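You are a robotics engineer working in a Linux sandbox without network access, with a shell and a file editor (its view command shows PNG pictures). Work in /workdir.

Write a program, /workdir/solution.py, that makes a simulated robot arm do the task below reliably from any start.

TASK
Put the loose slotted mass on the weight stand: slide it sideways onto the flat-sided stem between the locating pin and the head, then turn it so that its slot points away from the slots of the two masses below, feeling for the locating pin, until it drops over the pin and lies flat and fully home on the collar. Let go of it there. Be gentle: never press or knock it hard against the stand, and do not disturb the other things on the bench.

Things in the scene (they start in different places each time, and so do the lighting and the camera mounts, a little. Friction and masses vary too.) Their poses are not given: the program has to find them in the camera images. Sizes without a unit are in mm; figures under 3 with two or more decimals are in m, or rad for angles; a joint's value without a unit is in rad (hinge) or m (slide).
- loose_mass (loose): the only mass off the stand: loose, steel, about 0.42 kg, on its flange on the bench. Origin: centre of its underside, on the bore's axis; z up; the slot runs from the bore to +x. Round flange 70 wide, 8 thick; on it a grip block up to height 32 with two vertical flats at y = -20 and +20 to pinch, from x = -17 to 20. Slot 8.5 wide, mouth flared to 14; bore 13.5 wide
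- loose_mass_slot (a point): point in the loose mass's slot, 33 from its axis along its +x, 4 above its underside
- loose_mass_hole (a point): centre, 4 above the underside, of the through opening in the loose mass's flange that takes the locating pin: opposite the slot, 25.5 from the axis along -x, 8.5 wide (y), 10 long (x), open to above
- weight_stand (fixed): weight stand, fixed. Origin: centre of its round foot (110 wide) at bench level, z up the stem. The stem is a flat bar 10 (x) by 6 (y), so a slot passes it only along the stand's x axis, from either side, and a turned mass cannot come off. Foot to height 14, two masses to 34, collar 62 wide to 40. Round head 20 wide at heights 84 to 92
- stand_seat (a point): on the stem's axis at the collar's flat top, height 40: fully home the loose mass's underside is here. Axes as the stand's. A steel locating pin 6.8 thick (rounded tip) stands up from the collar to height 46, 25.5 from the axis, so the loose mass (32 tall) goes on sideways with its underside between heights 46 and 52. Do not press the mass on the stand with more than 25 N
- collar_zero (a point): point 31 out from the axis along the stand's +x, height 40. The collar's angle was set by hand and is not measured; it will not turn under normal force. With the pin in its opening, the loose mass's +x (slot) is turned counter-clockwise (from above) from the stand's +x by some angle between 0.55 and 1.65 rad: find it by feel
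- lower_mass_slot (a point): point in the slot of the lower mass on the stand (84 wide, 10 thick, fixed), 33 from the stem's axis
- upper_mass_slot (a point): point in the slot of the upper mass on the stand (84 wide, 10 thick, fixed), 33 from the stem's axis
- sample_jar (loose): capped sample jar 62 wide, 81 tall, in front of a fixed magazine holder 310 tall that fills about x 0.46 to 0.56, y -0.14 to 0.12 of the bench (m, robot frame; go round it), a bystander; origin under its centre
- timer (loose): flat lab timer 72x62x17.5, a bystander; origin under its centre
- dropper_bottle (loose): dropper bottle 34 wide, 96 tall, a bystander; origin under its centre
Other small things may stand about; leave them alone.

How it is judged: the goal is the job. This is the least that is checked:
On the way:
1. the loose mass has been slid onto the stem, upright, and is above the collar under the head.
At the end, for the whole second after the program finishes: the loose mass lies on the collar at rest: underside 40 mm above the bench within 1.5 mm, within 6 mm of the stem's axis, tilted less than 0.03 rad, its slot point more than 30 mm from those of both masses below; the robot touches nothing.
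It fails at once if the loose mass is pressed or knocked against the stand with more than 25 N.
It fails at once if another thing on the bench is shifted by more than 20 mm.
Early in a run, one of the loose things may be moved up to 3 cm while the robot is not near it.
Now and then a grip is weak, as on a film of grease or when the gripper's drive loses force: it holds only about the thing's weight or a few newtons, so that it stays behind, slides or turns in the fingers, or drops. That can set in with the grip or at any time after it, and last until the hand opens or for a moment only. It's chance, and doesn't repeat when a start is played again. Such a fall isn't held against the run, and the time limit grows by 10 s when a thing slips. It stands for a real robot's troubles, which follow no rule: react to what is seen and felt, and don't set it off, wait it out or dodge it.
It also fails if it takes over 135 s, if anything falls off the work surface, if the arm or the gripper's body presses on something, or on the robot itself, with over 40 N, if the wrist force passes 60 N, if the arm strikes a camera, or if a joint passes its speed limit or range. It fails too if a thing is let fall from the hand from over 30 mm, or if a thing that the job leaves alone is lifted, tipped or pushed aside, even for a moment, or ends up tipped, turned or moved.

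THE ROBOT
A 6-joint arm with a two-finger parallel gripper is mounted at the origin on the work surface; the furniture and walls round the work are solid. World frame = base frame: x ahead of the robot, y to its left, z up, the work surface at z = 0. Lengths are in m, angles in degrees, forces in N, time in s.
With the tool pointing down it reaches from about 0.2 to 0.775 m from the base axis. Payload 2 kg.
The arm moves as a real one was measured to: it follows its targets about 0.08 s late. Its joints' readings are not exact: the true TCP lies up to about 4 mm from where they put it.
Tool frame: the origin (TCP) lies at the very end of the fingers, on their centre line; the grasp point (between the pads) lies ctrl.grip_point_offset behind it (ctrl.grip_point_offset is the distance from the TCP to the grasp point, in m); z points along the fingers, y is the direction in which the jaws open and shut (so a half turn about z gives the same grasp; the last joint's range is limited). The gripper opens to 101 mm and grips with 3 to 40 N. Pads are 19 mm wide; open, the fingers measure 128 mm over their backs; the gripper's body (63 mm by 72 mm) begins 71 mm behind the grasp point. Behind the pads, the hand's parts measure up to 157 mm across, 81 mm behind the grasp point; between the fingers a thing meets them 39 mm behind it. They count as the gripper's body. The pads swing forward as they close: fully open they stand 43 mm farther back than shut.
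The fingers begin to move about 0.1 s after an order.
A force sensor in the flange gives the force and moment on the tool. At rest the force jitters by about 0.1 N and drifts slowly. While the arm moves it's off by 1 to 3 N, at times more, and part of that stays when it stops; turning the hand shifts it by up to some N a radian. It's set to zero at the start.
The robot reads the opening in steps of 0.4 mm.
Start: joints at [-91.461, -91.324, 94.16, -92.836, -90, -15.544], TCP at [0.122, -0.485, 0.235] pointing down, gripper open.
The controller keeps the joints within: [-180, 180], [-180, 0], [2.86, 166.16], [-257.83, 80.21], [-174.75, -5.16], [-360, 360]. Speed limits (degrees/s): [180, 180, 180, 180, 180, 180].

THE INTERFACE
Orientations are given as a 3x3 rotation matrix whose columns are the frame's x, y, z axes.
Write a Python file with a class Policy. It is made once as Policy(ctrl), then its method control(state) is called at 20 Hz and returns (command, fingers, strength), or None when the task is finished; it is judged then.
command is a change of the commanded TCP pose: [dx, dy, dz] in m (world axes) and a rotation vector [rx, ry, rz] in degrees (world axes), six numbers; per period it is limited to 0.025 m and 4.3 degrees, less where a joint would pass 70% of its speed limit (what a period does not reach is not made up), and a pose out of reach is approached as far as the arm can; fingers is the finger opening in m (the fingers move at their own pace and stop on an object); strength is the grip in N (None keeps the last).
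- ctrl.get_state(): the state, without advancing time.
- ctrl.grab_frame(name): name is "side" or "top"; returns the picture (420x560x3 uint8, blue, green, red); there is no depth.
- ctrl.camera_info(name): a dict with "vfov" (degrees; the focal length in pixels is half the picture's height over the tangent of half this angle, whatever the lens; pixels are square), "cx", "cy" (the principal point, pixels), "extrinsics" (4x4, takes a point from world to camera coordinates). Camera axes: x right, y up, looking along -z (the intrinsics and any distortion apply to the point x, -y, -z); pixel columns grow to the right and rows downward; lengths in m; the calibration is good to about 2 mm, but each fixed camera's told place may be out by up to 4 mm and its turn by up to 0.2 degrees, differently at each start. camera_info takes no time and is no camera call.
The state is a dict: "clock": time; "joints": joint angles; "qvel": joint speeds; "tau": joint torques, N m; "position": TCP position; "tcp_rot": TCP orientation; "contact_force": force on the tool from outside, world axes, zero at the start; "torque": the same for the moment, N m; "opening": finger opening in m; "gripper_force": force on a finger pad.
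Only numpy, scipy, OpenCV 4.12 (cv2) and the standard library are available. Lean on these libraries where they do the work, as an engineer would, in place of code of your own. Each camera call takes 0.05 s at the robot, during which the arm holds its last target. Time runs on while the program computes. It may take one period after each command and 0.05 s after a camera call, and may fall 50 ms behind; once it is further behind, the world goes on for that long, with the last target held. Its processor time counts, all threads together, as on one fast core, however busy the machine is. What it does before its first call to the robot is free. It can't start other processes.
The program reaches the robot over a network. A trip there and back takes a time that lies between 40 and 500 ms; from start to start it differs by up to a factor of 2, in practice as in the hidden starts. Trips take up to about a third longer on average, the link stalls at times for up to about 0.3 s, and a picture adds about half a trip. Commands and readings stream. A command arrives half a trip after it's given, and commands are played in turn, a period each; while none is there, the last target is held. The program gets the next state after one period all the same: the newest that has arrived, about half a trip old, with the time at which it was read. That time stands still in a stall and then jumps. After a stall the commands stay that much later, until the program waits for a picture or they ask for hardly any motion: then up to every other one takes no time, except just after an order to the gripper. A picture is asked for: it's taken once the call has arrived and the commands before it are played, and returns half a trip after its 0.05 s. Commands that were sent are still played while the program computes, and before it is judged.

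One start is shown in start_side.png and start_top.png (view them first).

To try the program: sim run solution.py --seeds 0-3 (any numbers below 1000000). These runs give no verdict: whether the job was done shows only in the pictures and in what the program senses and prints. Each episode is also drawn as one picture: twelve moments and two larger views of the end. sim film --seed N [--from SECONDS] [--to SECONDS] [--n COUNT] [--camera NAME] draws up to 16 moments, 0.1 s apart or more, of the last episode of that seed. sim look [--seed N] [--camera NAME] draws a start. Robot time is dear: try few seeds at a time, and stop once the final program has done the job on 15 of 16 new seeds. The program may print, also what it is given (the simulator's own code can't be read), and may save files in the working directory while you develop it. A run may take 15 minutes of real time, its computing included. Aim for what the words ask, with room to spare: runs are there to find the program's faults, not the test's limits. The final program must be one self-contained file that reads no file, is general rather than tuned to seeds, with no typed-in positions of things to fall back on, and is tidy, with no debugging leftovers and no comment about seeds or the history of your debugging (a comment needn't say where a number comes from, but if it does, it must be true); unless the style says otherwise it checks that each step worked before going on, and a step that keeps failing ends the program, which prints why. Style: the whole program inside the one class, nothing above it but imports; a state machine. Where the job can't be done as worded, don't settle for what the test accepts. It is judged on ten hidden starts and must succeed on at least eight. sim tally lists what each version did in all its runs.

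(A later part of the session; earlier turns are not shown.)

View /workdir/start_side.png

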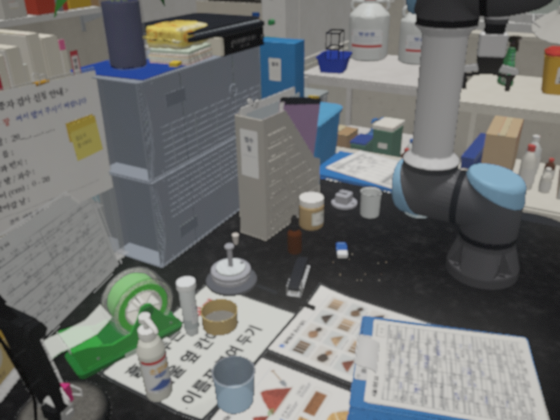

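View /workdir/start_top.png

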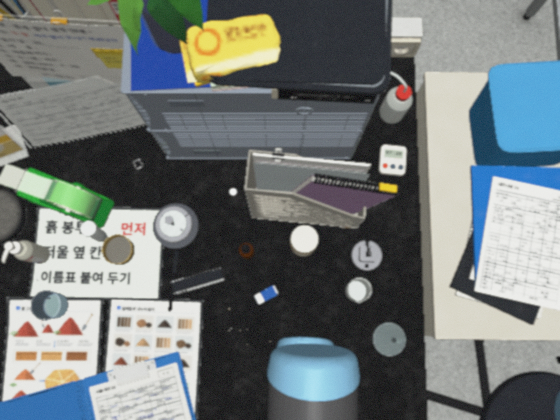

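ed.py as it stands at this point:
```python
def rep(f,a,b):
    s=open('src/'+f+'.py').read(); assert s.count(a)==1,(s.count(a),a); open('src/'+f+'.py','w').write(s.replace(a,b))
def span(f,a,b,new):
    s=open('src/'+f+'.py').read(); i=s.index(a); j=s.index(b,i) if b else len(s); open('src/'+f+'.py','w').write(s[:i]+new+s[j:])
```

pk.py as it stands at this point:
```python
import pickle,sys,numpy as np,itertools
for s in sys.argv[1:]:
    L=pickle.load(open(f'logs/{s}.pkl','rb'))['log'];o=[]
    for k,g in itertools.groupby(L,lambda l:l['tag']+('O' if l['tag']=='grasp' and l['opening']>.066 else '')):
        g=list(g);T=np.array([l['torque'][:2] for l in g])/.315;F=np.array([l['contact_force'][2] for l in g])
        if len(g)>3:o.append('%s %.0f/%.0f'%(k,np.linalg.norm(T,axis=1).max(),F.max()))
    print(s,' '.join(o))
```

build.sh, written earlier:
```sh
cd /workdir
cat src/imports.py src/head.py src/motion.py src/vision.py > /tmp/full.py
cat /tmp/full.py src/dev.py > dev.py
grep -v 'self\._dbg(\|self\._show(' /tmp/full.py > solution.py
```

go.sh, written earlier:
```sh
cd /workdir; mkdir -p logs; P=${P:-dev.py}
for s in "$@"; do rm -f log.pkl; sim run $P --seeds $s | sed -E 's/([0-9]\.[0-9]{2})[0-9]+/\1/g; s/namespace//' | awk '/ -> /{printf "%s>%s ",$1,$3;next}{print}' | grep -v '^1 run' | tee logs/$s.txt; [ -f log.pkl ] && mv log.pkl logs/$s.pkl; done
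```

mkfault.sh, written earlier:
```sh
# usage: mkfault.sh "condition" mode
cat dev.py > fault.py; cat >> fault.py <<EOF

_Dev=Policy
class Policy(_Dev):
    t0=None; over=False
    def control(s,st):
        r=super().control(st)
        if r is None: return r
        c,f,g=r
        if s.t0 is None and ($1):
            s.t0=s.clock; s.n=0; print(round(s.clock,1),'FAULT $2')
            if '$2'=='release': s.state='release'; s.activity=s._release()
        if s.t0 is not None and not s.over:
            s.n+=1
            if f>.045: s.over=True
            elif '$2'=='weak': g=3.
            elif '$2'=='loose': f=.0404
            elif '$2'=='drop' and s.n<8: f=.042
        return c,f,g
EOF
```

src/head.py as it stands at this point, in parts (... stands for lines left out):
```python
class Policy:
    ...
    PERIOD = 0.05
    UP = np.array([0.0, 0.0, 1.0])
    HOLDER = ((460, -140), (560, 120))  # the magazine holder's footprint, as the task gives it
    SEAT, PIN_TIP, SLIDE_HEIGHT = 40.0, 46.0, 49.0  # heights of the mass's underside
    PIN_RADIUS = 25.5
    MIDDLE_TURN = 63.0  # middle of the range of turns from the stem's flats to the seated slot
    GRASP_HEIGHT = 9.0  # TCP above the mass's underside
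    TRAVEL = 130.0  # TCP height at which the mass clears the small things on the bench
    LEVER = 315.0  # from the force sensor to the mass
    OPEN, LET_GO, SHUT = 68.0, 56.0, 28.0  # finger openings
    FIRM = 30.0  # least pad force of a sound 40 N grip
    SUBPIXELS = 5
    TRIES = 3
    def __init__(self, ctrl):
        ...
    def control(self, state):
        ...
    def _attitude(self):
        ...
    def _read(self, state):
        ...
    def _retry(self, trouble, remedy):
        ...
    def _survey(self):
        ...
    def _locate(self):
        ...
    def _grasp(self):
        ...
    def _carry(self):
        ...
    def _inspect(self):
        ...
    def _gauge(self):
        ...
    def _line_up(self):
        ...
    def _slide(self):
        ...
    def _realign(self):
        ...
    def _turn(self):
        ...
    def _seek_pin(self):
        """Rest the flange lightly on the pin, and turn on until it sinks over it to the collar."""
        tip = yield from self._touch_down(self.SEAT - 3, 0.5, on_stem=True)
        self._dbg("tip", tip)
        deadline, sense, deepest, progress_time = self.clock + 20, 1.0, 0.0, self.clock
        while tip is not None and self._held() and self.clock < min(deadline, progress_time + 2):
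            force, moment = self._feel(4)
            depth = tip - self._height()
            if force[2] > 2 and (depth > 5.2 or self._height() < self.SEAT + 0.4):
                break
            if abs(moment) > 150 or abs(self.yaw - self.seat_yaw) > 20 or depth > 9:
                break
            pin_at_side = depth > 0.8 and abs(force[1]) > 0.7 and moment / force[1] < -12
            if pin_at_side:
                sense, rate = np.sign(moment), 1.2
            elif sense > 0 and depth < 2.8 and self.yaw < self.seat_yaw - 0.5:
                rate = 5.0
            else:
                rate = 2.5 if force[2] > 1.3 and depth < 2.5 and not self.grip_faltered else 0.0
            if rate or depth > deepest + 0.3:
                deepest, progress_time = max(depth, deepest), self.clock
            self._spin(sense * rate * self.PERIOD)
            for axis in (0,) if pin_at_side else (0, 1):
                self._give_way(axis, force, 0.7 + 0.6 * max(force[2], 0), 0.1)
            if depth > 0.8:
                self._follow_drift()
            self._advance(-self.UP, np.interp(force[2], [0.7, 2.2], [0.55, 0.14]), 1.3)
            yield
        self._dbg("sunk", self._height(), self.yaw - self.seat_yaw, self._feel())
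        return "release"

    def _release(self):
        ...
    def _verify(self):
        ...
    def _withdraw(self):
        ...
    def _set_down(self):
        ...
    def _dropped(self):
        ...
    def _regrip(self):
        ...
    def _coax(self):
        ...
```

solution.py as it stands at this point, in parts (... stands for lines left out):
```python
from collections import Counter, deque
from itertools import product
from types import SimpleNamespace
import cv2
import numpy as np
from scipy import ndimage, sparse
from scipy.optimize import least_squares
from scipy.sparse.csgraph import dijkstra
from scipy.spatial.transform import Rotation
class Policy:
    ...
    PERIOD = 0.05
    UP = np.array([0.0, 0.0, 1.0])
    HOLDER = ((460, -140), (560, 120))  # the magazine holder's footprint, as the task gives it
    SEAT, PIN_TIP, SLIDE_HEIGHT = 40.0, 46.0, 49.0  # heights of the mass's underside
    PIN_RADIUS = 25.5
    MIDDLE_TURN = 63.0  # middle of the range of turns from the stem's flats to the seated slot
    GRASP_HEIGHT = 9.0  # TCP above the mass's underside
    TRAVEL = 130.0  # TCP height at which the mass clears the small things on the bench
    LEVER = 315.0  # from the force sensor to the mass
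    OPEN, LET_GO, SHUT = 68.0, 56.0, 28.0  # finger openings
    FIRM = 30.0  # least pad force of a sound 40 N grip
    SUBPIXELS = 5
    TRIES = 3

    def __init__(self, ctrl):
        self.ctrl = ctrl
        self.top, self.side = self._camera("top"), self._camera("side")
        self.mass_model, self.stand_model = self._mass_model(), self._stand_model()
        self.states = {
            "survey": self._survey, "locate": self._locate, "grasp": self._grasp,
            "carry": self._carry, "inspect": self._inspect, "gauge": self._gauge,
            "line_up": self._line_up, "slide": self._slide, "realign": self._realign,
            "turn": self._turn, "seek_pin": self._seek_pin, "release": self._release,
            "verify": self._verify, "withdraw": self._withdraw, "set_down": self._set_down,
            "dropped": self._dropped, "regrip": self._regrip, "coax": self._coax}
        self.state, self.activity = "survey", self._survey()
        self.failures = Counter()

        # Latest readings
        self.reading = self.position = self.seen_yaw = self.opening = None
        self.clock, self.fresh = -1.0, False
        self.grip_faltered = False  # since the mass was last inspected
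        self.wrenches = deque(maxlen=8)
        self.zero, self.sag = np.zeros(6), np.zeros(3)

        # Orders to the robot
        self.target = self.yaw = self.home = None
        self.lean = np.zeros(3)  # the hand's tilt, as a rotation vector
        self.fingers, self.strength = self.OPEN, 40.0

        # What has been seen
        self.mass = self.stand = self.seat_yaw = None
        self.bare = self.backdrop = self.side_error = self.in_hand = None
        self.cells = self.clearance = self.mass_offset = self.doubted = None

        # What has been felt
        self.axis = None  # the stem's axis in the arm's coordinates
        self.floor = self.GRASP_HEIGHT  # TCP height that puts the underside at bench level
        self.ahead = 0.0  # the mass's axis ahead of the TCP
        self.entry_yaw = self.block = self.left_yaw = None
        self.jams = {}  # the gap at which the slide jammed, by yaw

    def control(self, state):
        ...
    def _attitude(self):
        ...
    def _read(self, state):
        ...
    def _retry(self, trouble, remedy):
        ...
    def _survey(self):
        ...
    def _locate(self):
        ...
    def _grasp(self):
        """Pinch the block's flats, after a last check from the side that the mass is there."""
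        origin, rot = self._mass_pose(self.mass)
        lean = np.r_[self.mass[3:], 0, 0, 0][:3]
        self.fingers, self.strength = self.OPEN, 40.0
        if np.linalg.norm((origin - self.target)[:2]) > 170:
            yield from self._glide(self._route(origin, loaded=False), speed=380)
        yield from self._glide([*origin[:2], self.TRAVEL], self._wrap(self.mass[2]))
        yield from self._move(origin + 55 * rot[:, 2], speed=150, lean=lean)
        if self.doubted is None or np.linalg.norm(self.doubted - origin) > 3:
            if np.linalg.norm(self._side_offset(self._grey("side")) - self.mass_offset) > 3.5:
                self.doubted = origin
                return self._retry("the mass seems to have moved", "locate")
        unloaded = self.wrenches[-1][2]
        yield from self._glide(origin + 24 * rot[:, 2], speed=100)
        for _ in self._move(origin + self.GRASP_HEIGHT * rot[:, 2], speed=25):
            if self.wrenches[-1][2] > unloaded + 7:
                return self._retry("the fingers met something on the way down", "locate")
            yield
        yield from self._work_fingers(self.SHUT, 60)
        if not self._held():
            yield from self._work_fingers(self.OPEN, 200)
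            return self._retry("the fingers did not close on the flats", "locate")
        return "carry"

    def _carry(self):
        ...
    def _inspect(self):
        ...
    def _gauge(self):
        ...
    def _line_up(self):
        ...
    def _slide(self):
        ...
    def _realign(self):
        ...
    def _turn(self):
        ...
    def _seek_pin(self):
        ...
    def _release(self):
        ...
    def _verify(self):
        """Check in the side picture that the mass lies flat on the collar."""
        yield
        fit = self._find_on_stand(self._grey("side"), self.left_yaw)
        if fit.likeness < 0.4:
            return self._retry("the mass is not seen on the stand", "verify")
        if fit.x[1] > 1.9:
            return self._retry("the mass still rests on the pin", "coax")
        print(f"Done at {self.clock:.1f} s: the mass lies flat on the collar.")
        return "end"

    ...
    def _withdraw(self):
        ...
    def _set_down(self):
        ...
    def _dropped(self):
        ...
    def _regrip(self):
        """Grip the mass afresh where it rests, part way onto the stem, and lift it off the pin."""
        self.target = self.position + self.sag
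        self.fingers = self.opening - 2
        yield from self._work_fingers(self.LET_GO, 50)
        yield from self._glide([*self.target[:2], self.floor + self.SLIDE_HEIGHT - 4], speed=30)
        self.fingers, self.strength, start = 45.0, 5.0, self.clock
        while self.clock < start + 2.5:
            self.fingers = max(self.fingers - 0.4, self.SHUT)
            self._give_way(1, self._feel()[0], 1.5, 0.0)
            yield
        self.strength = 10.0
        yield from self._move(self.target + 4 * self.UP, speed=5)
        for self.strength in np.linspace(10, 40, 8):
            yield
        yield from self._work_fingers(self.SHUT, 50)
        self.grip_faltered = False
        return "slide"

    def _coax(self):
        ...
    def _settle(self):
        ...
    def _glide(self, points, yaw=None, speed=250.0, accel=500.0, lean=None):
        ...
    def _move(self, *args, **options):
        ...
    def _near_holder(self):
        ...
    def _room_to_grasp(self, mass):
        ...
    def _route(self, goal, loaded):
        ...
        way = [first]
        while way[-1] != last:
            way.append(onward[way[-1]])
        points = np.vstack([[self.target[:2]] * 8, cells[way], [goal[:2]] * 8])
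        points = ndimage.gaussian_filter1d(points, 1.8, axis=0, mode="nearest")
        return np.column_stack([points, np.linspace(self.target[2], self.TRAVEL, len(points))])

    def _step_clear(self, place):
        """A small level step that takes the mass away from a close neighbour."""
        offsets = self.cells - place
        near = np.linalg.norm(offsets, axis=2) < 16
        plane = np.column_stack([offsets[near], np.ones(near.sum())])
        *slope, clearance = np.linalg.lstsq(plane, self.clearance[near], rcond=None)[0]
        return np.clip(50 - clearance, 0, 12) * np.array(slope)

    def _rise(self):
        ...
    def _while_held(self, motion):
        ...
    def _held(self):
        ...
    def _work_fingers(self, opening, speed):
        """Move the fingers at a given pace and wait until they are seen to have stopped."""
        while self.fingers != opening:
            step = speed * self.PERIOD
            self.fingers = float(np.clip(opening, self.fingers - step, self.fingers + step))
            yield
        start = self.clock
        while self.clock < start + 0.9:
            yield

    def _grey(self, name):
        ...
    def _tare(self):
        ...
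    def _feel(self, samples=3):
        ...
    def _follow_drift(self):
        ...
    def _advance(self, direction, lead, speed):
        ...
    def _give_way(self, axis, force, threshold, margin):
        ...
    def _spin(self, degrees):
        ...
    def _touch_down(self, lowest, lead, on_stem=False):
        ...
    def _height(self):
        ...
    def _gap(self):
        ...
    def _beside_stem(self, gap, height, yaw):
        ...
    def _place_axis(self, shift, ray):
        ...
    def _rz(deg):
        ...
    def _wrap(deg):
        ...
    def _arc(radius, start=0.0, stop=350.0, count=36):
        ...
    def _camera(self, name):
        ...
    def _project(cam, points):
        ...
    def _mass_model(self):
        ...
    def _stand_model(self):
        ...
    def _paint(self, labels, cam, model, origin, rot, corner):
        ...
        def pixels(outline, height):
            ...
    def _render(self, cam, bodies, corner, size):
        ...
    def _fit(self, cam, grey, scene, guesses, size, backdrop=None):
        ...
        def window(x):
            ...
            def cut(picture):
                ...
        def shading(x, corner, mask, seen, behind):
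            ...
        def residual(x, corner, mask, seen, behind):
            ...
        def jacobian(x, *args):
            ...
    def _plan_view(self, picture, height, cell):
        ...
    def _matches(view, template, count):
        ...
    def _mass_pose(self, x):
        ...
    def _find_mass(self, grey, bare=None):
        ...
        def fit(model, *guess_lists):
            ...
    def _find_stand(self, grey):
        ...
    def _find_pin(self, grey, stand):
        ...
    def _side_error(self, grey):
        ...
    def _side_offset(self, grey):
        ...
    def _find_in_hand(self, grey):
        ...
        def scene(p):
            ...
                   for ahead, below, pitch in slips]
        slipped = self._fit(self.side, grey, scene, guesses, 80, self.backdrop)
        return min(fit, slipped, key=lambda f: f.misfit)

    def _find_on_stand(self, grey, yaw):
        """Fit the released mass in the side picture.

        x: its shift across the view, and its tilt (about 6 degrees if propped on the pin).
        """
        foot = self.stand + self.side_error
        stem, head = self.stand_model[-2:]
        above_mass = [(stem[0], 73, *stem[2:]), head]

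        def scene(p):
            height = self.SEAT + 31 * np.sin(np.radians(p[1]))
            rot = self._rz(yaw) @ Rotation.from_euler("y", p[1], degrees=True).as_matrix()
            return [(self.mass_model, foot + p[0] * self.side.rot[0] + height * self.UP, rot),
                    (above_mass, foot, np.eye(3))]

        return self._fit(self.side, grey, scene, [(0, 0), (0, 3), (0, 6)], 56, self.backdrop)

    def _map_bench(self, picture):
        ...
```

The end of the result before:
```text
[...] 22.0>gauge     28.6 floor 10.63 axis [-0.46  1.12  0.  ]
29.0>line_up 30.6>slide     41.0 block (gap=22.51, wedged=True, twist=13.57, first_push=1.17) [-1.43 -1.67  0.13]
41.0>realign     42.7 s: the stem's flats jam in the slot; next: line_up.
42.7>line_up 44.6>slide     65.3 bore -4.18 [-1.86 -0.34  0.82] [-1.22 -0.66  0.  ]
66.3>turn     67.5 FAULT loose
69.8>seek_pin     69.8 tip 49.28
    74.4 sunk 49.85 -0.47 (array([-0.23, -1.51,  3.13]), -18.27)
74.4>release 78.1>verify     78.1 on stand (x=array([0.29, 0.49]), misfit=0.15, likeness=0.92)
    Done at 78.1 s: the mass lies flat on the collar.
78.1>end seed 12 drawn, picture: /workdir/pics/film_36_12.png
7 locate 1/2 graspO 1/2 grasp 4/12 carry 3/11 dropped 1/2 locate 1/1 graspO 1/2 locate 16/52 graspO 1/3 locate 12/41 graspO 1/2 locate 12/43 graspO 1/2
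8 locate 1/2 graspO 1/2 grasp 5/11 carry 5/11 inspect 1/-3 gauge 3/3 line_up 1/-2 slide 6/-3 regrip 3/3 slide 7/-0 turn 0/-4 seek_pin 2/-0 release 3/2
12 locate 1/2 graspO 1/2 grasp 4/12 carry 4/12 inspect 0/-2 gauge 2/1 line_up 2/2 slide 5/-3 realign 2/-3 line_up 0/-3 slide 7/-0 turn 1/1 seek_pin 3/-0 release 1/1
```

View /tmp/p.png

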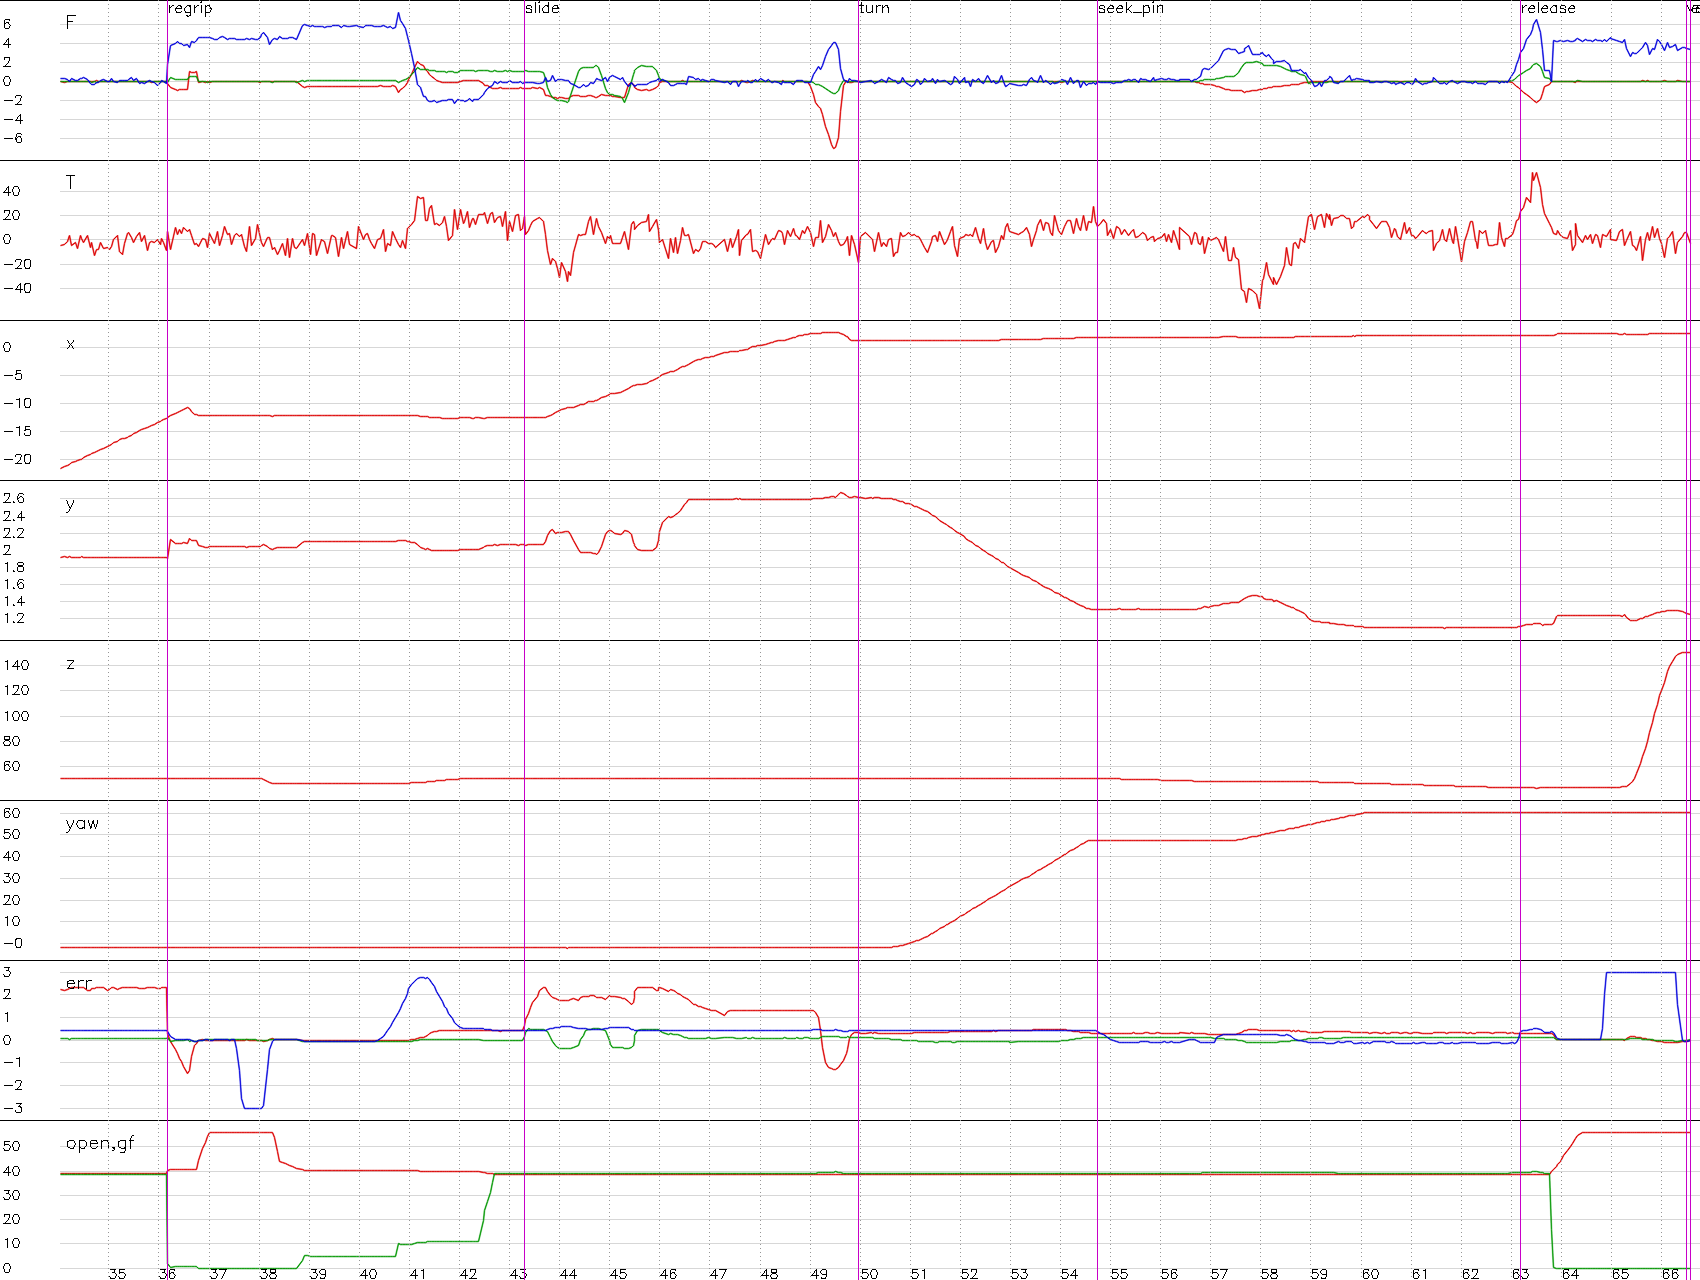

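```bash
cd /workdir; python3 - <<'E'
from ed import *
rep('head','''        self.fingers, self.strength = self.OPEN, 40.0
        if np''','''        bumped = "the fingers met something on the way down"
        room = min(self._clearance_at(origin + side * rot[:, 1]) for side in (-42, 42))
        narrow = (room < 10) != (self.failures[bumped] % 2 == 1)
        self.fingers, self.strength = self.NARROW if narrow else self.OPEN, 40.0
        if np''')
span('head','        unloaded = self.wrenches','        yield from self._work_fingers(self.SHUT, 60)','''        yield from self._move(origin + (28 if narrow else 23) * rot[:, 2], speed=100)
        yield from self._tare()
        lead = 1.2 if room < 20 or lean.any() or self.failures[bumped] else 3.5
        while (self.target - origin) @ rot[:, 2] > self.GRASP_HEIGHT + 0.15:
            if self._feel()[0][2] > 4:
                return self._retry(bumped, "locate")
            self._advance(-rot[:, 2], lead, 2 * lead)
            yield
''')
rep('head','OPEN, LET_GO, SHUT = 68.0, 56.0, 28.0','OPEN, LET_GO, NARROW, SHUT = 68.0, 56.0, 54.0, 28.0')
rep('motion','''    def _step_clear(''','''    def _clearance_at(self, place):
        cell = (place[:2] - self.cells[0, 0]) / (self.cells[1, 1] - self.cells[0, 0])
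        return ndimage.map_coordinates(self.clearance, cell[:, None], order=1, mode="nearest")[0]

    def _step_clear(''')
rep('head','''print(f"Done at {self.clock:.1f} s: the mass lies flat on the collar.")''','''print(f"Done at {self.clock:.1f} s: the mass lies on the collar "
              f"(tilt seen: {fit.x[1]:.1f} degrees).")''')
rep('head','''        self._dbg("sunk"''','''        if tip is not None:
            print(f"{self.clock:.1f} s: the hand sank {tip - self._height():.1f} mm from the pin's tip.")
        self._dbg("sunk"''')
rep('head','''        for self.strength in np.linspace(10, 40, 8):
            yield
''','''        while self.strength < 40:
            self.strength += 3.75
            yield
''')
rep('vision',"(about 6 degrees if propped on the pin)","(several degrees if propped on the pin)")
E
sh build.sh; F=' 0.0 \|printed\|lean?'
sh mkfault.sh "s.state=='carry' and s.position[1]>0" drop; P=fault.py sh go.sh 7 | grep -v "$F"; python3 pk.py 7; awk 'length>101' solution.py; sed -n 1,420p solution.py
```

```text
seed 7: ran (94.34 s, 3.78 s of it while the program computed)
  peaks (forces smoothed over 0.04 s; joint_speed as a share of its limit): {'wrist_N': 16.67, 'joint_speed': 0.32}
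0.0>locate     6.2 mass (x=array([ 377.15, -187.64,   33.57]), misfit=0.11, likeness=0.96)
6.2>grasp     9.7 side offset (x=array([ 1.64, -0.53]), misfit=0.18, likeness=0.71)
19.8>carry     23.3 FAULT drop
24.2>dropped     25.3 s: the mass slipped out of the fingers; next: locate.
25.3>locate     27.4 mass (x=array([333.44, 137.39,   1.01]), misfit=0.11, likeness=0.96)
27.4>grasp     31.1 side offset (x=array([ 0.48, -0.33]), misfit=0.16, likeness=0.73)
43.1>carry 46.3>inspect     47.8 in hand (x=array([ 2.36,  0.12,  2.72, -2.25, -1.4 ]), misfit=0.15, likeness=0.92)
47.8>gauge     53.5 floor 10.67 axis [2.69 2.5  0.  ]
53.9>line_up 55.3>slide     70.5 bore -3.54 [-2.03 -0.33  0.89] [2.28 1.53 0.  ]
71.3>turn 76.1>seek_pin     79.7 tip 45.88
    88.8 s: the hand sank 5.7 mm from the pin's tip.
    88.8 sunk 40.15 1.87 (array([-1.35,  0.34,  2.77]), -17.95)
88.8>release 92.1>verify     92.2 on stand (x=array([-0.91, -0.68]), misfit=0.16, likeness=0.92)
    Done at 92.2 s: the mass lies on the collar (tilt seen: -0.7 degrees).
92.2>end seed 7 drawn, picture: /workdir/pics/film_37_7.png
7 locate 1/2 graspO 1/2 grasp 6/20 carry 4/12 dropped 1/2 locate 1/2 graspO 0/0 grasp 8/17 carry 7/15 inspect 0/-1 gauge 3/1 line_up 3/1 slide 6/-2 turn 0/-4 seek_pin 2/-0 release 4/3
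            if self.clock > progress_time + 2.5 or wedged and gap > 10 and self.clock > free_time + 2.5:
            print(f"{self.clock:.1f} s: the hand sank {tip - self._height():.1f} mm from the pin's tip.")
        contrast = cv2.matchTemplate(view, template, cv2.TM_CCOEFF) / (template.var() * template.size)
        clearance = 2.5 * ndimage.distance_transform_edt(~ndimage.binary_opening(things, iterations=2))
from collections import Counter, deque
from itertools import product
from types import SimpleNamespace

import cv2
import numpy as np
from scipy import ndimage, sparse
from scipy.optimize import least_squares
from scipy.sparse.csgraph import dijkstra
from scipy.spatial.transform import Rotation


class Policy:
    """Puts the slotted mass on the weight stand.

    A state machine: each state is a generator that yields once per control period and returns
    the name of the next state. Units are mm, degrees, N, N mm and s. The hand points down,
    unless it picks up a leaning mass, and its yaw is the direction of the held mass's slot.
    """

    PERIOD = 0.05
    UP = np.array([0.0, 0.0, 1.0])
    HOLDER = ((460, -140), (560, 120))  # the magazine holder's footprint, as the task gives it
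    SEAT, PIN_TIP, SLIDE_HEIGHT = 40.0, 46.0, 49.0  # heights of the mass's underside
    PIN_RADIUS = 25.5
    MIDDLE_TURN = 63.0  # middle of the range of turns from the stem's flats to the seated slot
    GRASP_HEIGHT = 9.0  # TCP above the mass's underside
    TRAVEL = 130.0  # TCP height at which the mass clears the small things on the bench
    LEVER = 315.0  # from the force sensor to the mass
    OPEN, LET_GO, NARROW, SHUT = 68.0, 56.0, 54.0, 28.0  # finger openings
    FIRM = 30.0  # least pad force of a sound 40 N grip
    SUBPIXELS = 5
    TRIES = 3

    def __init__(self, ctrl):
        self.ctrl = ctrl
        self.top, self.side = self._camera("top"), self._camera("side")
        self.mass_model, self.stand_model = self._mass_model(), self._stand_model()
        self.states = {
            "survey": self._survey, "locate": self._locate, "grasp": self._grasp,
            "carry": self._carry, "inspect": self._inspect, "gauge": self._gauge,
            "line_up": self._line_up, "slide": self._slide, "realign": self._realign,
            "turn": self._turn, "seek_pin": self._seek_pin, "release": self._release,
            "verify": self._verify, "withdraw": self._withdraw, "set_down": self._set_down,
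            "dropped": self._dropped, "regrip": self._regrip, "coax": self._coax}
        self.state, self.activity = "survey", self._survey()
        self.failures = Counter()

        # Latest readings
        self.reading = self.position = self.seen_yaw = self.opening = None
        self.clock, self.fresh = -1.0, False
        self.grip_faltered = False  # since the mass was last inspected
        self.wrenches = deque(maxlen=8)
        self.zero, self.sag = np.zeros(6), np.zeros(3)

        # Orders to the robot
        self.target = self.yaw = self.home = None
        self.lean = np.zeros(3)  # the hand's tilt, as a rotation vector
        self.fingers, self.strength = self.OPEN, 40.0

        # What has been seen
        self.mass = self.stand = self.seat_yaw = None
        self.bare = self.backdrop = self.side_error = self.in_hand = None
        self.cells = self.clearance = self.mass_offset = self.doubted = None

        # What has been felt
        self.axis = None  # the stem's axis in the arm's coordinates
        self.floor = self.GRASP_HEIGHT  # TCP height that puts the underside at bench level
        self.ahead = 0.0  # the mass's axis ahead of the TCP
        self.entry_yaw = self.block = self.left_yaw = None
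        self.jams = {}  # the gap at which the slide jammed, by yaw

    def control(self, state):
        self._read(state)
        if self.target is None:
            self.home = self.target = self.position
            self.yaw = self.seen_yaw
        target, attitude = self.target, self._attitude()
        while self.state != "end":
            try:
                next(self.activity)
            except StopIteration as finished:
                self.state = finished.value
                if self.state != "end":
                    self.activity = self.states[self.state]()
            else:
                turn = (self._attitude() * attitude.inv()).as_rotvec(degrees=True)
                return [*(self.target - target) / 1000, *turn], self.fingers / 1000, self.strength
        return None

    def _attitude(self):
        return (Rotation.from_rotvec(self.lean, degrees=True)
                * Rotation.from_euler("z", self.yaw, degrees=True))

    def _read(self, state):
        self.reading, self.fresh, self.clock = state, state["clock"] > self.clock, state["clock"]
        self.position = 1000 * np.asarray(state["position"])
        self.opening = 1000 * state["opening"]
        self.seen_yaw = np.degrees(np.arctan2(state["tcp_rot"][1][0], state["tcp_rot"][0][0]))
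        self.grip_faltered |= state["gripper_force"] < self.FIRM
        if self.fresh:
            self.wrenches.append(np.r_[state["contact_force"], 1000 * np.asarray(state["torque"])])

    def _retry(self, trouble, remedy):
        """The state that remedies a trouble, or the end if the trouble keeps coming back."""
        self.failures[trouble] += 1
        if self.failures[trouble] > self.TRIES:
            print(f"Giving up at {self.clock:.1f} s: {trouble}, {self.failures[trouble]} times.")
            return "end"
        print(f"{self.clock:.1f} s: {trouble}; next: {remedy}.")
        return remedy

    # -------------------------------------------------------------------- states

    def _survey(self):
        """Find the stand, its pin and the mass while the arm is out of the way."""
        yield
        picture = self.ctrl.grab_frame("top")
        grey = picture.astype(np.float32).mean(axis=2)
        self.mass, self.stand = self._find_mass(grey), self._find_stand(grey)
        if self.mass is None or self.stand is None:
            return self._retry("the top camera does not show both the mass and the stand", "survey")
        self.backdrop = self._grey("side")
        self.side_error = self._side_error(self.backdrop)
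        if self.side_error is None:
            return self._retry("the side camera does not show the stand", "survey")
        self.mass_offset = self._side_offset(self.backdrop)
        self._map_bench(picture)
        self.seat_yaw = self._wrap(self._find_pin(grey, self.stand) + 180)
        self.entry_yaw = self.seat_yaw - self.MIDDLE_TURN
        return "locate"

    def _locate(self):
        """Look at the mass again from close by, as it may have moved."""
        radius = np.clip(np.linalg.norm(self.mass[:2]) - 20, 290, 375)
        bearing = np.arctan2(self.mass[1], self.mass[0]) - 125 / radius
        for lookout in (radius * np.array([np.cos(bearing), np.sin(bearing)]), self.home):
            yield from self._rise()
            route = self._route(lookout, loaded=False)
            if lookout is self.home:
                route[:, 2] = np.minimum(self.TRAVEL + 8 * np.arange(len(route)), self.home[2])
            yield from self._move(route, self._wrap(self.mass[2]), speed=380)
            mass = self._find_mass(self._grey("top"), self.bare)
            if mass is not None and self._room_to_grasp(mass):
                self.mass = mass
                return "grasp"
        return self._retry("the mass is not seen lying so that it can be picked up", "locate")

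    def _grasp(self):
        """Pinch the block's flats, after a last check from the side that the mass is there."""
        origin, rot = self._mass_pose(self.mass)
        lean = np.r_[self.mass[3:], 0, 0, 0][:3]
        bumped = "the fingers met something on the way down"
        room = min(self._clearance_at(origin + side * rot[:, 1]) for side in (-42, 42))
        narrow = (room < 10) != (self.failures[bumped] % 2 == 1)
        self.fingers, self.strength = self.NARROW if narrow else self.OPEN, 40.0
        if np.linalg.norm((origin - self.target)[:2]) > 170:
            yield from self._glide(self._route(origin, loaded=False), speed=380)
        yield from self._glide([*origin[:2], self.TRAVEL], self._wrap(self.mass[2]))
        yield from self._move(origin + 55 * rot[:, 2], speed=150, lean=lean)
        if self.doubted is None or np.linalg.norm(self.doubted - origin) > 3:
            if np.linalg.norm(self._side_offset(self._grey("side")) - self.mass_offset) > 3.5:
                self.doubted = origin
                return self._retry("the mass seems to have moved", "locate")
        yield from self._move(origin + (28 if narrow else 23) * rot[:, 2], speed=100)
        yield from self._tare()
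        lead = 1.2 if room < 20 or lean.any() or self.failures[bumped] else 3.5
        while (self.target - origin) @ rot[:, 2] > self.GRASP_HEIGHT + 0.15:
            if self._feel()[0][2] > 4:
                return self._retry(bumped, "locate")
            self._advance(-rot[:, 2], lead, 2 * lead)
            yield
        yield from self._work_fingers(self.SHUT, 60)
        if not self._held():
            yield from self._work_fingers(self.OPEN, 200)
            return self._retry("the fingers did not close on the flats", "locate")
        return "carry"

    def _carry(self):
        """Lift the mass and bring it in front of the stand."""
        self.axis, self.floor, self.ahead = self.stand, self.GRASP_HEIGHT, 0.0
        aside = self.target[:2] + self._step_clear(self.target[:2])
        lift = [self.target + 3 * self.UP, [*aside, self.target[2] + 20], [*aside, self.TRAVEL]]
        yield from self._while_held(self._glide(lift, speed=150))
        if self._held():
            route = self._route(self._beside_stem(80, 0, self.entry_yaw), loaded=True)
            yield from self._while_held(
                self._glide(route, self.entry_yaw, speed=220, accel=350, lean=np.zeros(3)))
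        return "inspect" if self._held() else "dropped"

    def _inspect(self):
        """See where the mass is relative to the stand, and whether it sits true in the fingers."""
        place = self._beside_stem(80, 70, self.entry_yaw)
        yield from self._while_held(self._move(place, self.entry_yaw, speed=120))
        if not self._held():
            return "dropped"
        self.grip_faltered = self.reading["gripper_force"] < self.FIRM
        fit = self._find_in_hand(self._grey("side"))
        ahead, below, pitch = fit.x[2:]
        clear = fit.likeness > 0.6 and fit.misfit < 0.185
        overhang = max(below, 0) + 0.75 * abs(pitch) if clear else 50
        self.in_hand = SimpleNamespace(shift=fit.x[:2] @ self.side.rot[:2], below=below,
                                       overhang=min(overhang, 50), ray=place - self.side.eye)
        if not clear or abs(pitch) > 3 or below > 7 or abs(ahead) > 13:
            return self._retry("the mass does not sit true in the fingers", "set_down")
        if self.grip_faltered:
            return self._retry("the grip is weak", "set_down")
        self.ahead = ahead
        return "gauge"

    def _gauge(self):
        """Touch the collar's edge with the flange to learn the exact height."""
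        self.floor = self.GRASP_HEIGHT + max(self.in_hand.below, 0)
        self._place_axis(self.in_hand.shift, self.in_hand.ray)
        yield from self._glide(self._beside_stem(51, self.SEAT + 12, self.yaw), speed=80)
        yield from self._move(self._beside_stem(51, self.SEAT + 3.5, self.yaw), speed=25)
        yield from self._tare()
        height = None if self.grip_faltered else (yield from self._touch_down(self.SEAT - 10, 0.55))
        if not self._held():
            return "dropped"
        if self.grip_faltered:
            return self._retry("the grip faltered", "withdraw")
        if height is None:
            return self._retry("the collar is not felt", "withdraw")
        self.floor += height - self.SEAT
        self._place_axis(self.in_hand.shift, self.in_hand.ray)
        yield from self._glide(self._beside_stem(51, self.SLIDE_HEIGHT, self.yaw), speed=40)
        return "line_up"

    def _line_up(self):
        """Hold the slot's mouth in front of the stem, midway between the pin and the head."""
        yield from self._move(self._beside_stem(42, self.SLIDE_HEIGHT, self.entry_yaw),
                              self.entry_yaw, speed=30)
        yield from self._tare()
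        return "slide"

    def _slide(self):
        """Slide the slot over the stem, giving way to it, until the back of the bore is felt."""
        forward, across, _ = self._rz(self.yaw).T
        best_gap, progress_time, free_time, drag = self._gap(), self.clock, self.clock, []
        while self._held():
            (force, moment), gap = self._feel(), self._gap()
            self.axis = self.axis + across * ((self.position + self.sag - self.axis) @ across)
            if self.grip_faltered:
                return self._retry("the grip faltered", "withdraw" if gap > 24 else "regrip")
            if gap < 24 and force[2] > 1.8 + 0.8 * np.hypot(*force[:2]):
                return self._retry("the mass has sunk onto the pin", "regrip")
            if gap < 2.5 and force[0] < -1.8 and abs(force[1]) < -force[0]:
                self.axis = self.axis - forward * (gap + 1.4)
                yield from self._move(self._beside_stem(0, self._height(), self.yaw), speed=15)
                return "turn"
            if gap < -9 or abs(self._height() - self.SLIDE_HEIGHT) > 3.5:
                return self._retry("the mass shifted in the fingers on the stem", "withdraw")
            if gap < best_gap - 0.4:
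                best_gap, progress_time = gap, self.clock
            if force[0] > -1.0:
                free_time, drag = self.clock, []
            drag.append((force[1], moment - gap * force[1]))
            pushes, twists = np.transpose(drag)
            wedged = pushes.min() < -0.7 and pushes.max() > 0.7
            if self.clock > progress_time + 2.5 or wedged and gap > 10 and self.clock > free_time + 2.5:
                self.block = SimpleNamespace(gap=gap, wedged=wedged, twist=twists.mean(),
                                             first_push=pushes[:6].mean())
                return "realign"
            if gap < 36.5 or abs(force[1]) > -0.6 * force[0]:
                self._give_way(1, force, 0.4, 0.35)
            self._give_way(2, force, 2.0 + 0.8 * np.hypot(*force[:2]), 0.4)
            self._follow_drift()
            free_lead = np.interp(gap, [1, 4, 21, 23], [1.0, 2.0, 2.0, 1.5])
            self._advance(forward, np.interp(-force[0], [1, 3], [free_lead, 0.6]), 5)
            yield
        return "dropped"

    def _realign(self):
        """Back out of a blocked slide and try further over, or at another angle."""
        block = self.block
        yield from self._glide(self._beside_stem(42, self._height(), self.yaw), speed=20)
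        if block.gap > 36.5:
            self.axis = self.axis + 3.5 * np.sign(block.twist) * self._rz(self.yaw)[:, 1]
            trouble = "the stem missed the slot's mouth"
            return self._retry(trouble, "withdraw" if self.failures[trouble] % 2 else "line_up")
        if not block.wedged:
            return self._retry("something blocks the slide", "withdraw")
        # A skewed stem twists and pushes the mass towards its flats, though only faintly.
        # After two jams the depths tell more: the worse the angle, the sooner it jams.
        self.jams[self.yaw] = block.gap
        best, worst = min(self.jams, key=self.jams.get), max(self.jams, key=self.jams.get)
        sense = np.sign(best - worst or block.twist + 10 * block.first_push)
        yaws = self.seat_yaw - self.MIDDLE_TURN + np.array([-34, -20, 0, 20, 34])
        untried = [yaw for yaw in yaws if np.abs(yaw - list(self.jams)).min() > 3]
        self.entry_yaw = min(untried, key=lambda yaw: abs(yaw - best - 20 * sense))
        return self._retry("the stem's flats jam in the slot", "line_up")

    def _turn(self):
        """Turn the mass on the stem, clear of the pin, until its opening is a little short of it."""
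        start, rate = self.clock, 0.0
        while self.yaw < self.seat_yaw - 14:
            force, moment = self._feel()
            if not self._held() or self.clock > start + 20:
                return "release"
            if moment < -130:
                yield from self._glide(self._beside_stem(0, self._height(), self.entry_yaw),
                                       self.entry_yaw)
                return self._retry("the mass will not turn on the stem", "withdraw")
            self._give_way(0, force, 0.5, 0.3)
            self._give_way(1, force, 0.5, 0.3)
            self._follow_drift()
            rate = min(rate + 0.6, np.interp(np.hypot(*force[:2]), [1, 5], [14, 0]))
            self._spin(rate * self.PERIOD)
            yield
        yield from self._settle()
        return "seek_pin"

    def _seek_pin(self):
        """Rest the flange lightly on the pin, and turn on until it sinks over it to the collar."""
        tip = yield from self._touch_down(self.SEAT - 3, 0.5, on_stem=True)
        deadline, sense, deepest, progress_time = self.clock + 20, 1.0, 0.0, self.clock
        while tip is not None and self._held() and self.clock < min(deadline, progress_time + 2):
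            force, moment = self._feel(4)
            depth = tip - self._height()
            if force[2] > 2 and (depth > 5.2 or self._height() < self.SEAT + 0.4):
                break
            if abs(moment) > 150 or abs(self.yaw - self.seat_yaw) > 20 or depth > 9:
                break
            pin_at_side = depth > 0.8 and abs(force[1]) > 0.7 and moment / force[1] < -12
            if pin_at_side:
                sense, rate = np.sign(moment), 1.2
            elif sense > 0 and depth < 2.8 and self.yaw < self.seat_yaw - 0.5:
                rate = 5.0
            else:
                rate = 2.5 if force[2] > 1.3 and depth < 2.5 and not self.grip_faltered else 0.0
            if rate or depth > deepest + 0.3:
                deepest, progress_time = max(depth, deepest), self.clock
            self._spin(sense * rate * self.PERIOD)
            for axis in (0,) if pin_at_side else (0, 1):
                self._give_way(axis, force, 0.7 + 0.6 * max(force[2], 0), 0.1)
            if depth > 0.8:
                self._follow_drift()
            self._advance(-self.UP, np.interp(force[2], [0.7, 2.2], [0.55, 0.14]), 1.3)
            yield
        if tip is not None:
            print(f"{self.clock:.1f} s: the hand sank {tip - self._height():.1f} mm from the pin's tip.")
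        return "release"

    def _release(self):
        """Let go and lift the hand straight off the stand."""
        self.target = self.position + self.sag
        self.axis = (self.target + self.ahead * self._rz(self.yaw)[:, 0]) * [1, 1, 0]
        self.left_yaw = self.yaw
        self.fingers = max(self.fingers, self.opening - 4)
        yield from self._work_fingers(self.LET_GO, 30)
        if self.opening < self.LET_GO - 4:
            return self._retry("the fingers do not open", "release")
        yield from self._move([*self.target[:2], self.TRAVEL + 30], speed=150)
        return "verify"

    def _verify(self):
        """Check in the side picture that the mass lies flat on the collar."""
        yield
        fit = self._find_on_stand(self._grey("side"), self.left_yaw)
        if fit.likeness < 0.4:
            return self._retry("the mass is not seen on the stand", "verify")
        if fit.x[1] > 1.9:
            return self._retry("the mass still rests on the pin", "coax")
        print(f"Done at {self.clock:.1f} s: the mass lies on the collar "
              f"(tilt seen: {fit.x[1]:.1f} degrees).")
        return "end"

    # ----------------------------------------------------------- recovery states

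    def _withdraw(self):
        """Draw the mass straight back from the stem."""
        yield from self._while_held(self._glide(
            self._beside_stem(60, max(self._height(), self.SLIDE_HEIGHT - 1), self.yaw), speed=30))
        return "inspect" if self._held() else "dropped"

    def _set_down(self):
        """Stand the mass on a bare piece of bench, to grip it afresh."""
        radius = np.linalg.norm(self.cells, axis=2)
        usable = ~self._near_holder() & (radius > 330) & (self.cells[..., 0] < self.stand[0])
        merit = (np.minimum(self.clearance, 80)
                 - 0.05 * np.linalg.norm(self.cells - self.target[:2], axis=2))
        spot = self.cells[usable][np.argmax(merit[usable])]
        self.floor = self.GRASP_HEIGHT
        yield from self._rise()
        yield from self._glide(self._route(spot, loaded=True), speed=200, accel=350)
        yield from self._move([*spot, self.floor + self.in_hand.overhang + 8], speed=120)
        self.mass = np.array([*spot, self.yaw])
        if self._held():
            yield from self._tare()
            yield from self._touch_down(-2, 1.6)
            self.target = self.position + self.sag
        yield from self._work_fingers(self.OPEN + 12, 80)
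        return "locate"

    def _dropped(self):
        self.mass = np.array([*self.position[:2], self.yaw])
        yield from self._work_fingers(self.OPEN, 200)
        return self._retry("the mass slipped out of the fingers", "locate")

    def _regrip(self):
        """Grip the mass afresh where it rests, part way onto the stem, and lift it off the pin."""
        self.target = self.position + self.sag
        self.fingers = self.opening - 2
        yield from self._work_fingers(self.LET_GO, 50)
        yield from self._glide([*self.target[:2], self.floor + self.SLIDE_HEIGHT - 4], speed=30)
        self.fingers, self.strength, start = 45.0, 5.0, self.clock
        while self.clock < start + 2.5:
            self.fingers = max(self.fingers - 0.4, self.SHUT)
            self._give_way(1, self._feel()[0], 1.5, 0.0)
            yield
        self.strength = 10.0
        yield from self._move(self.target + 4 * self.UP, speed=5)
        while self.strength < 40:
            self.strength += 3.75
            yield
        yield from self._work_fingers(self.SHUT, 50)
        self.grip_faltered = False
        return "slide"
```

```bash
cd /workdir; python3 - <<'E'
import pickle,glob
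print([round([l for l in pickle.load(open(f,'rb'))['log'] if l['tag']=='carry'][0]['gripper_force'],1) for f in glob.glob('logs/*.pkl')])
from ed import *
rep('head','SEAT, PIN_TIP, SLIDE_HEIGHT = 40.0, 46.0, 49.0','SEAT, SLIDE_HEIGHT = 40.0, 49.0')
rep('head','room < 20 or lean.any() or self.failures[bumped] else 3.5','room < 12 or lean.any() or self.failures[bumped] else 2.5')
rep('head','"""Pinch the block\'s flats, after a last check from the side that the mass is there."""','"""Lower the fingers round the block, after a last check from the side that it is there."""')
span('head','        yield from self._work_fingers(self.SHUT, 60)','    def _carry','''        return "pinch"

    def _pinch(self):
        """Close on the block's flats and check the grip."""
        opening = self.fingers
        yield from self._work_fingers(self.SHUT, 60)
        on_flats = self._held()
        if on_flats and self.reading["gripper_force"] >= self.FIRM:
            return "carry"
        yield from self._work_fingers(opening, 200)
        if on_flats:
            return self._retry("the grip is weak", "pinch")
        return self._retry("the fingers did not close on the flats", "locate")

''')
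rep('head','def _grasp(','def _reach(')
rep('head','return "grasp"','return "reach"')
span('head','            "survey": self._survey','        self.state, self.activity','''            "survey": self._survey, "locate": self._locate, "reach": self._reach,
            "pinch": self._pinch, "carry": self._carry, "inspect": self._inspect,
            "gauge": self._gauge, "line_up": self._line_up, "slide": self._slide,
            "realign": self._realign, "turn": self._turn, "seek_pin": self._seek_pin,
            "release": self._release, "verify": self._verify, "withdraw": self._withdraw,
            "set_down": self._set_down, "dropped": self._dropped, "regrip": self._regrip,
            "coax": self._coax}
''')
rep('head','''            if self.clock > progress_time + 2.5 or wedged and gap > 10 and self.clock > free_time + 2.5:''','''            squeezing = wedged and gap > 10 and self.clock > free_time + 2.5
            if squeezing or self.clock > progress_time + 2.5:''')
rep('head','''the hand sank {tip - self._height():.1f} mm from the pin's tip.")''','''sank {tip - self._height():.1f} mm from the pin's tip.")''')
rep('head','''    def _dropped(self):
''','''    def _dropped(self):
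        """Open the empty hand and go looking for the mass near where it was lost."""
''')
rep('head','''        self.bare = self.backdrop = self.side_error = self.in_hand = None
        self.cells = self.clearance = self.mass_offset = self.doubted = None
''','''        self.bare = self.backdrop = None  # top and side pictures of what lies behind the mass
        self.side_error = self.mass_offset = None  # the cameras' disagreement on stand and mass
        self.doubted = None  # a place of the mass that the side camera did not confirm
        self.cells = self.clearance = self.in_hand = None
''')
rep('motion','and wait until they are seen to have stopped','and allow them time to arrive or to grip')
rep('motion','while self.clock < start + 0.9:','while abs(self.opening - opening) > 1 and self.clock < start + 1.3:')
rep('vision','''        contrast = cv2.matchTemplate(view, template, cv2.TM_CCOEFF) / (template.var() * template.size)
''','''        contrast = cv2.matchTemplate(view, template, cv2.TM_CCOEFF) / template.var() / template.size
''')
rep('vision','''        clearance = 2.5 * ndimage.distance_transform_edt(~ndimage.binary_opening(things, iterations=2))
''','''        things = ndimage.binary_opening(things, iterations=2)
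        clearance = 2.5 * ndimage.distance_transform_edt(~things)
''')
E
sh build.sh; sim run solution.py --seeds 100-103
```

```text
[35.0, 34.6, 35.6, 34.6, 34.7, 34.6, 34.8, 35.1, 34.8, 35.1, 34.6, 34.6, 34.9]
seed 100: ran (71.83 s, 3.53 s of it while the program computed)
  peaks (forces smoothed over 0.04 s; joint_speed as a share of its limit): {'wrist_N': 12.02, 'joint_speed': 0.29}
  printed:
    9.2 s: the mass seems to have moved; next: locate.
    23.5 s: the grip is weak; next: pinch.
    66.9 s: sank 5.6 mm from the pin's tip.
    Done at 69.8 s: the mass lies on the collar (tilt seen: -0.6 degrees).
seed 101: ran (72.28 s, 3.61 s of it while the program computed)
  peaks (forces smoothed over 0.04 s; joint_speed as a share of its limit): {'wrist_N': 20.11, 'joint_speed': 0.21}
  printed:
    9.3 s: the mass seems to have moved; next: locate.
    67.0 s: sank 5.8 mm from the pin's tip.
    Done at 70.0 s: the mass lies on the collar (tilt seen: 0.3 degrees).
seed 102: ran (68.11 s, 3.08 s of it while the program computed)
  peaks (forces smoothed over 0.04 s; joint_speed as a share of its limit): {'wrist_N': 14.26, 'joint_speed': 0.25}
  printed:
    63.2 s: sank 5.6 mm from the pin's tip.
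    Done at 66.0 s: the mass lies on the collar (tilt seen: 0.9 degrees).
seed 103: ran (67.98 s, 3.42 s of it while the program computed)
  peaks (forces smoothed over 0.04 s; joint_speed as a share of its limit): {'wrist_N': 12.73, 'joint_speed': 0.29}
  printed:
    62.5 s: sank 5.2 mm from the pin's tip.
    Done at 65.8 s: the mass lies on the collar (tilt seen: -0.0 degrees).
seed 100 drawn, picture: /workdir/pics/film_41_100.png
seed 101 drawn, picture: /workdir/pics/film_41_101.png
seed 102 drawn, picture: /workdir/pics/film_41_102.png
seed 103 drawn, picture: /workdir/pics/film_41_103.png
4 run
```

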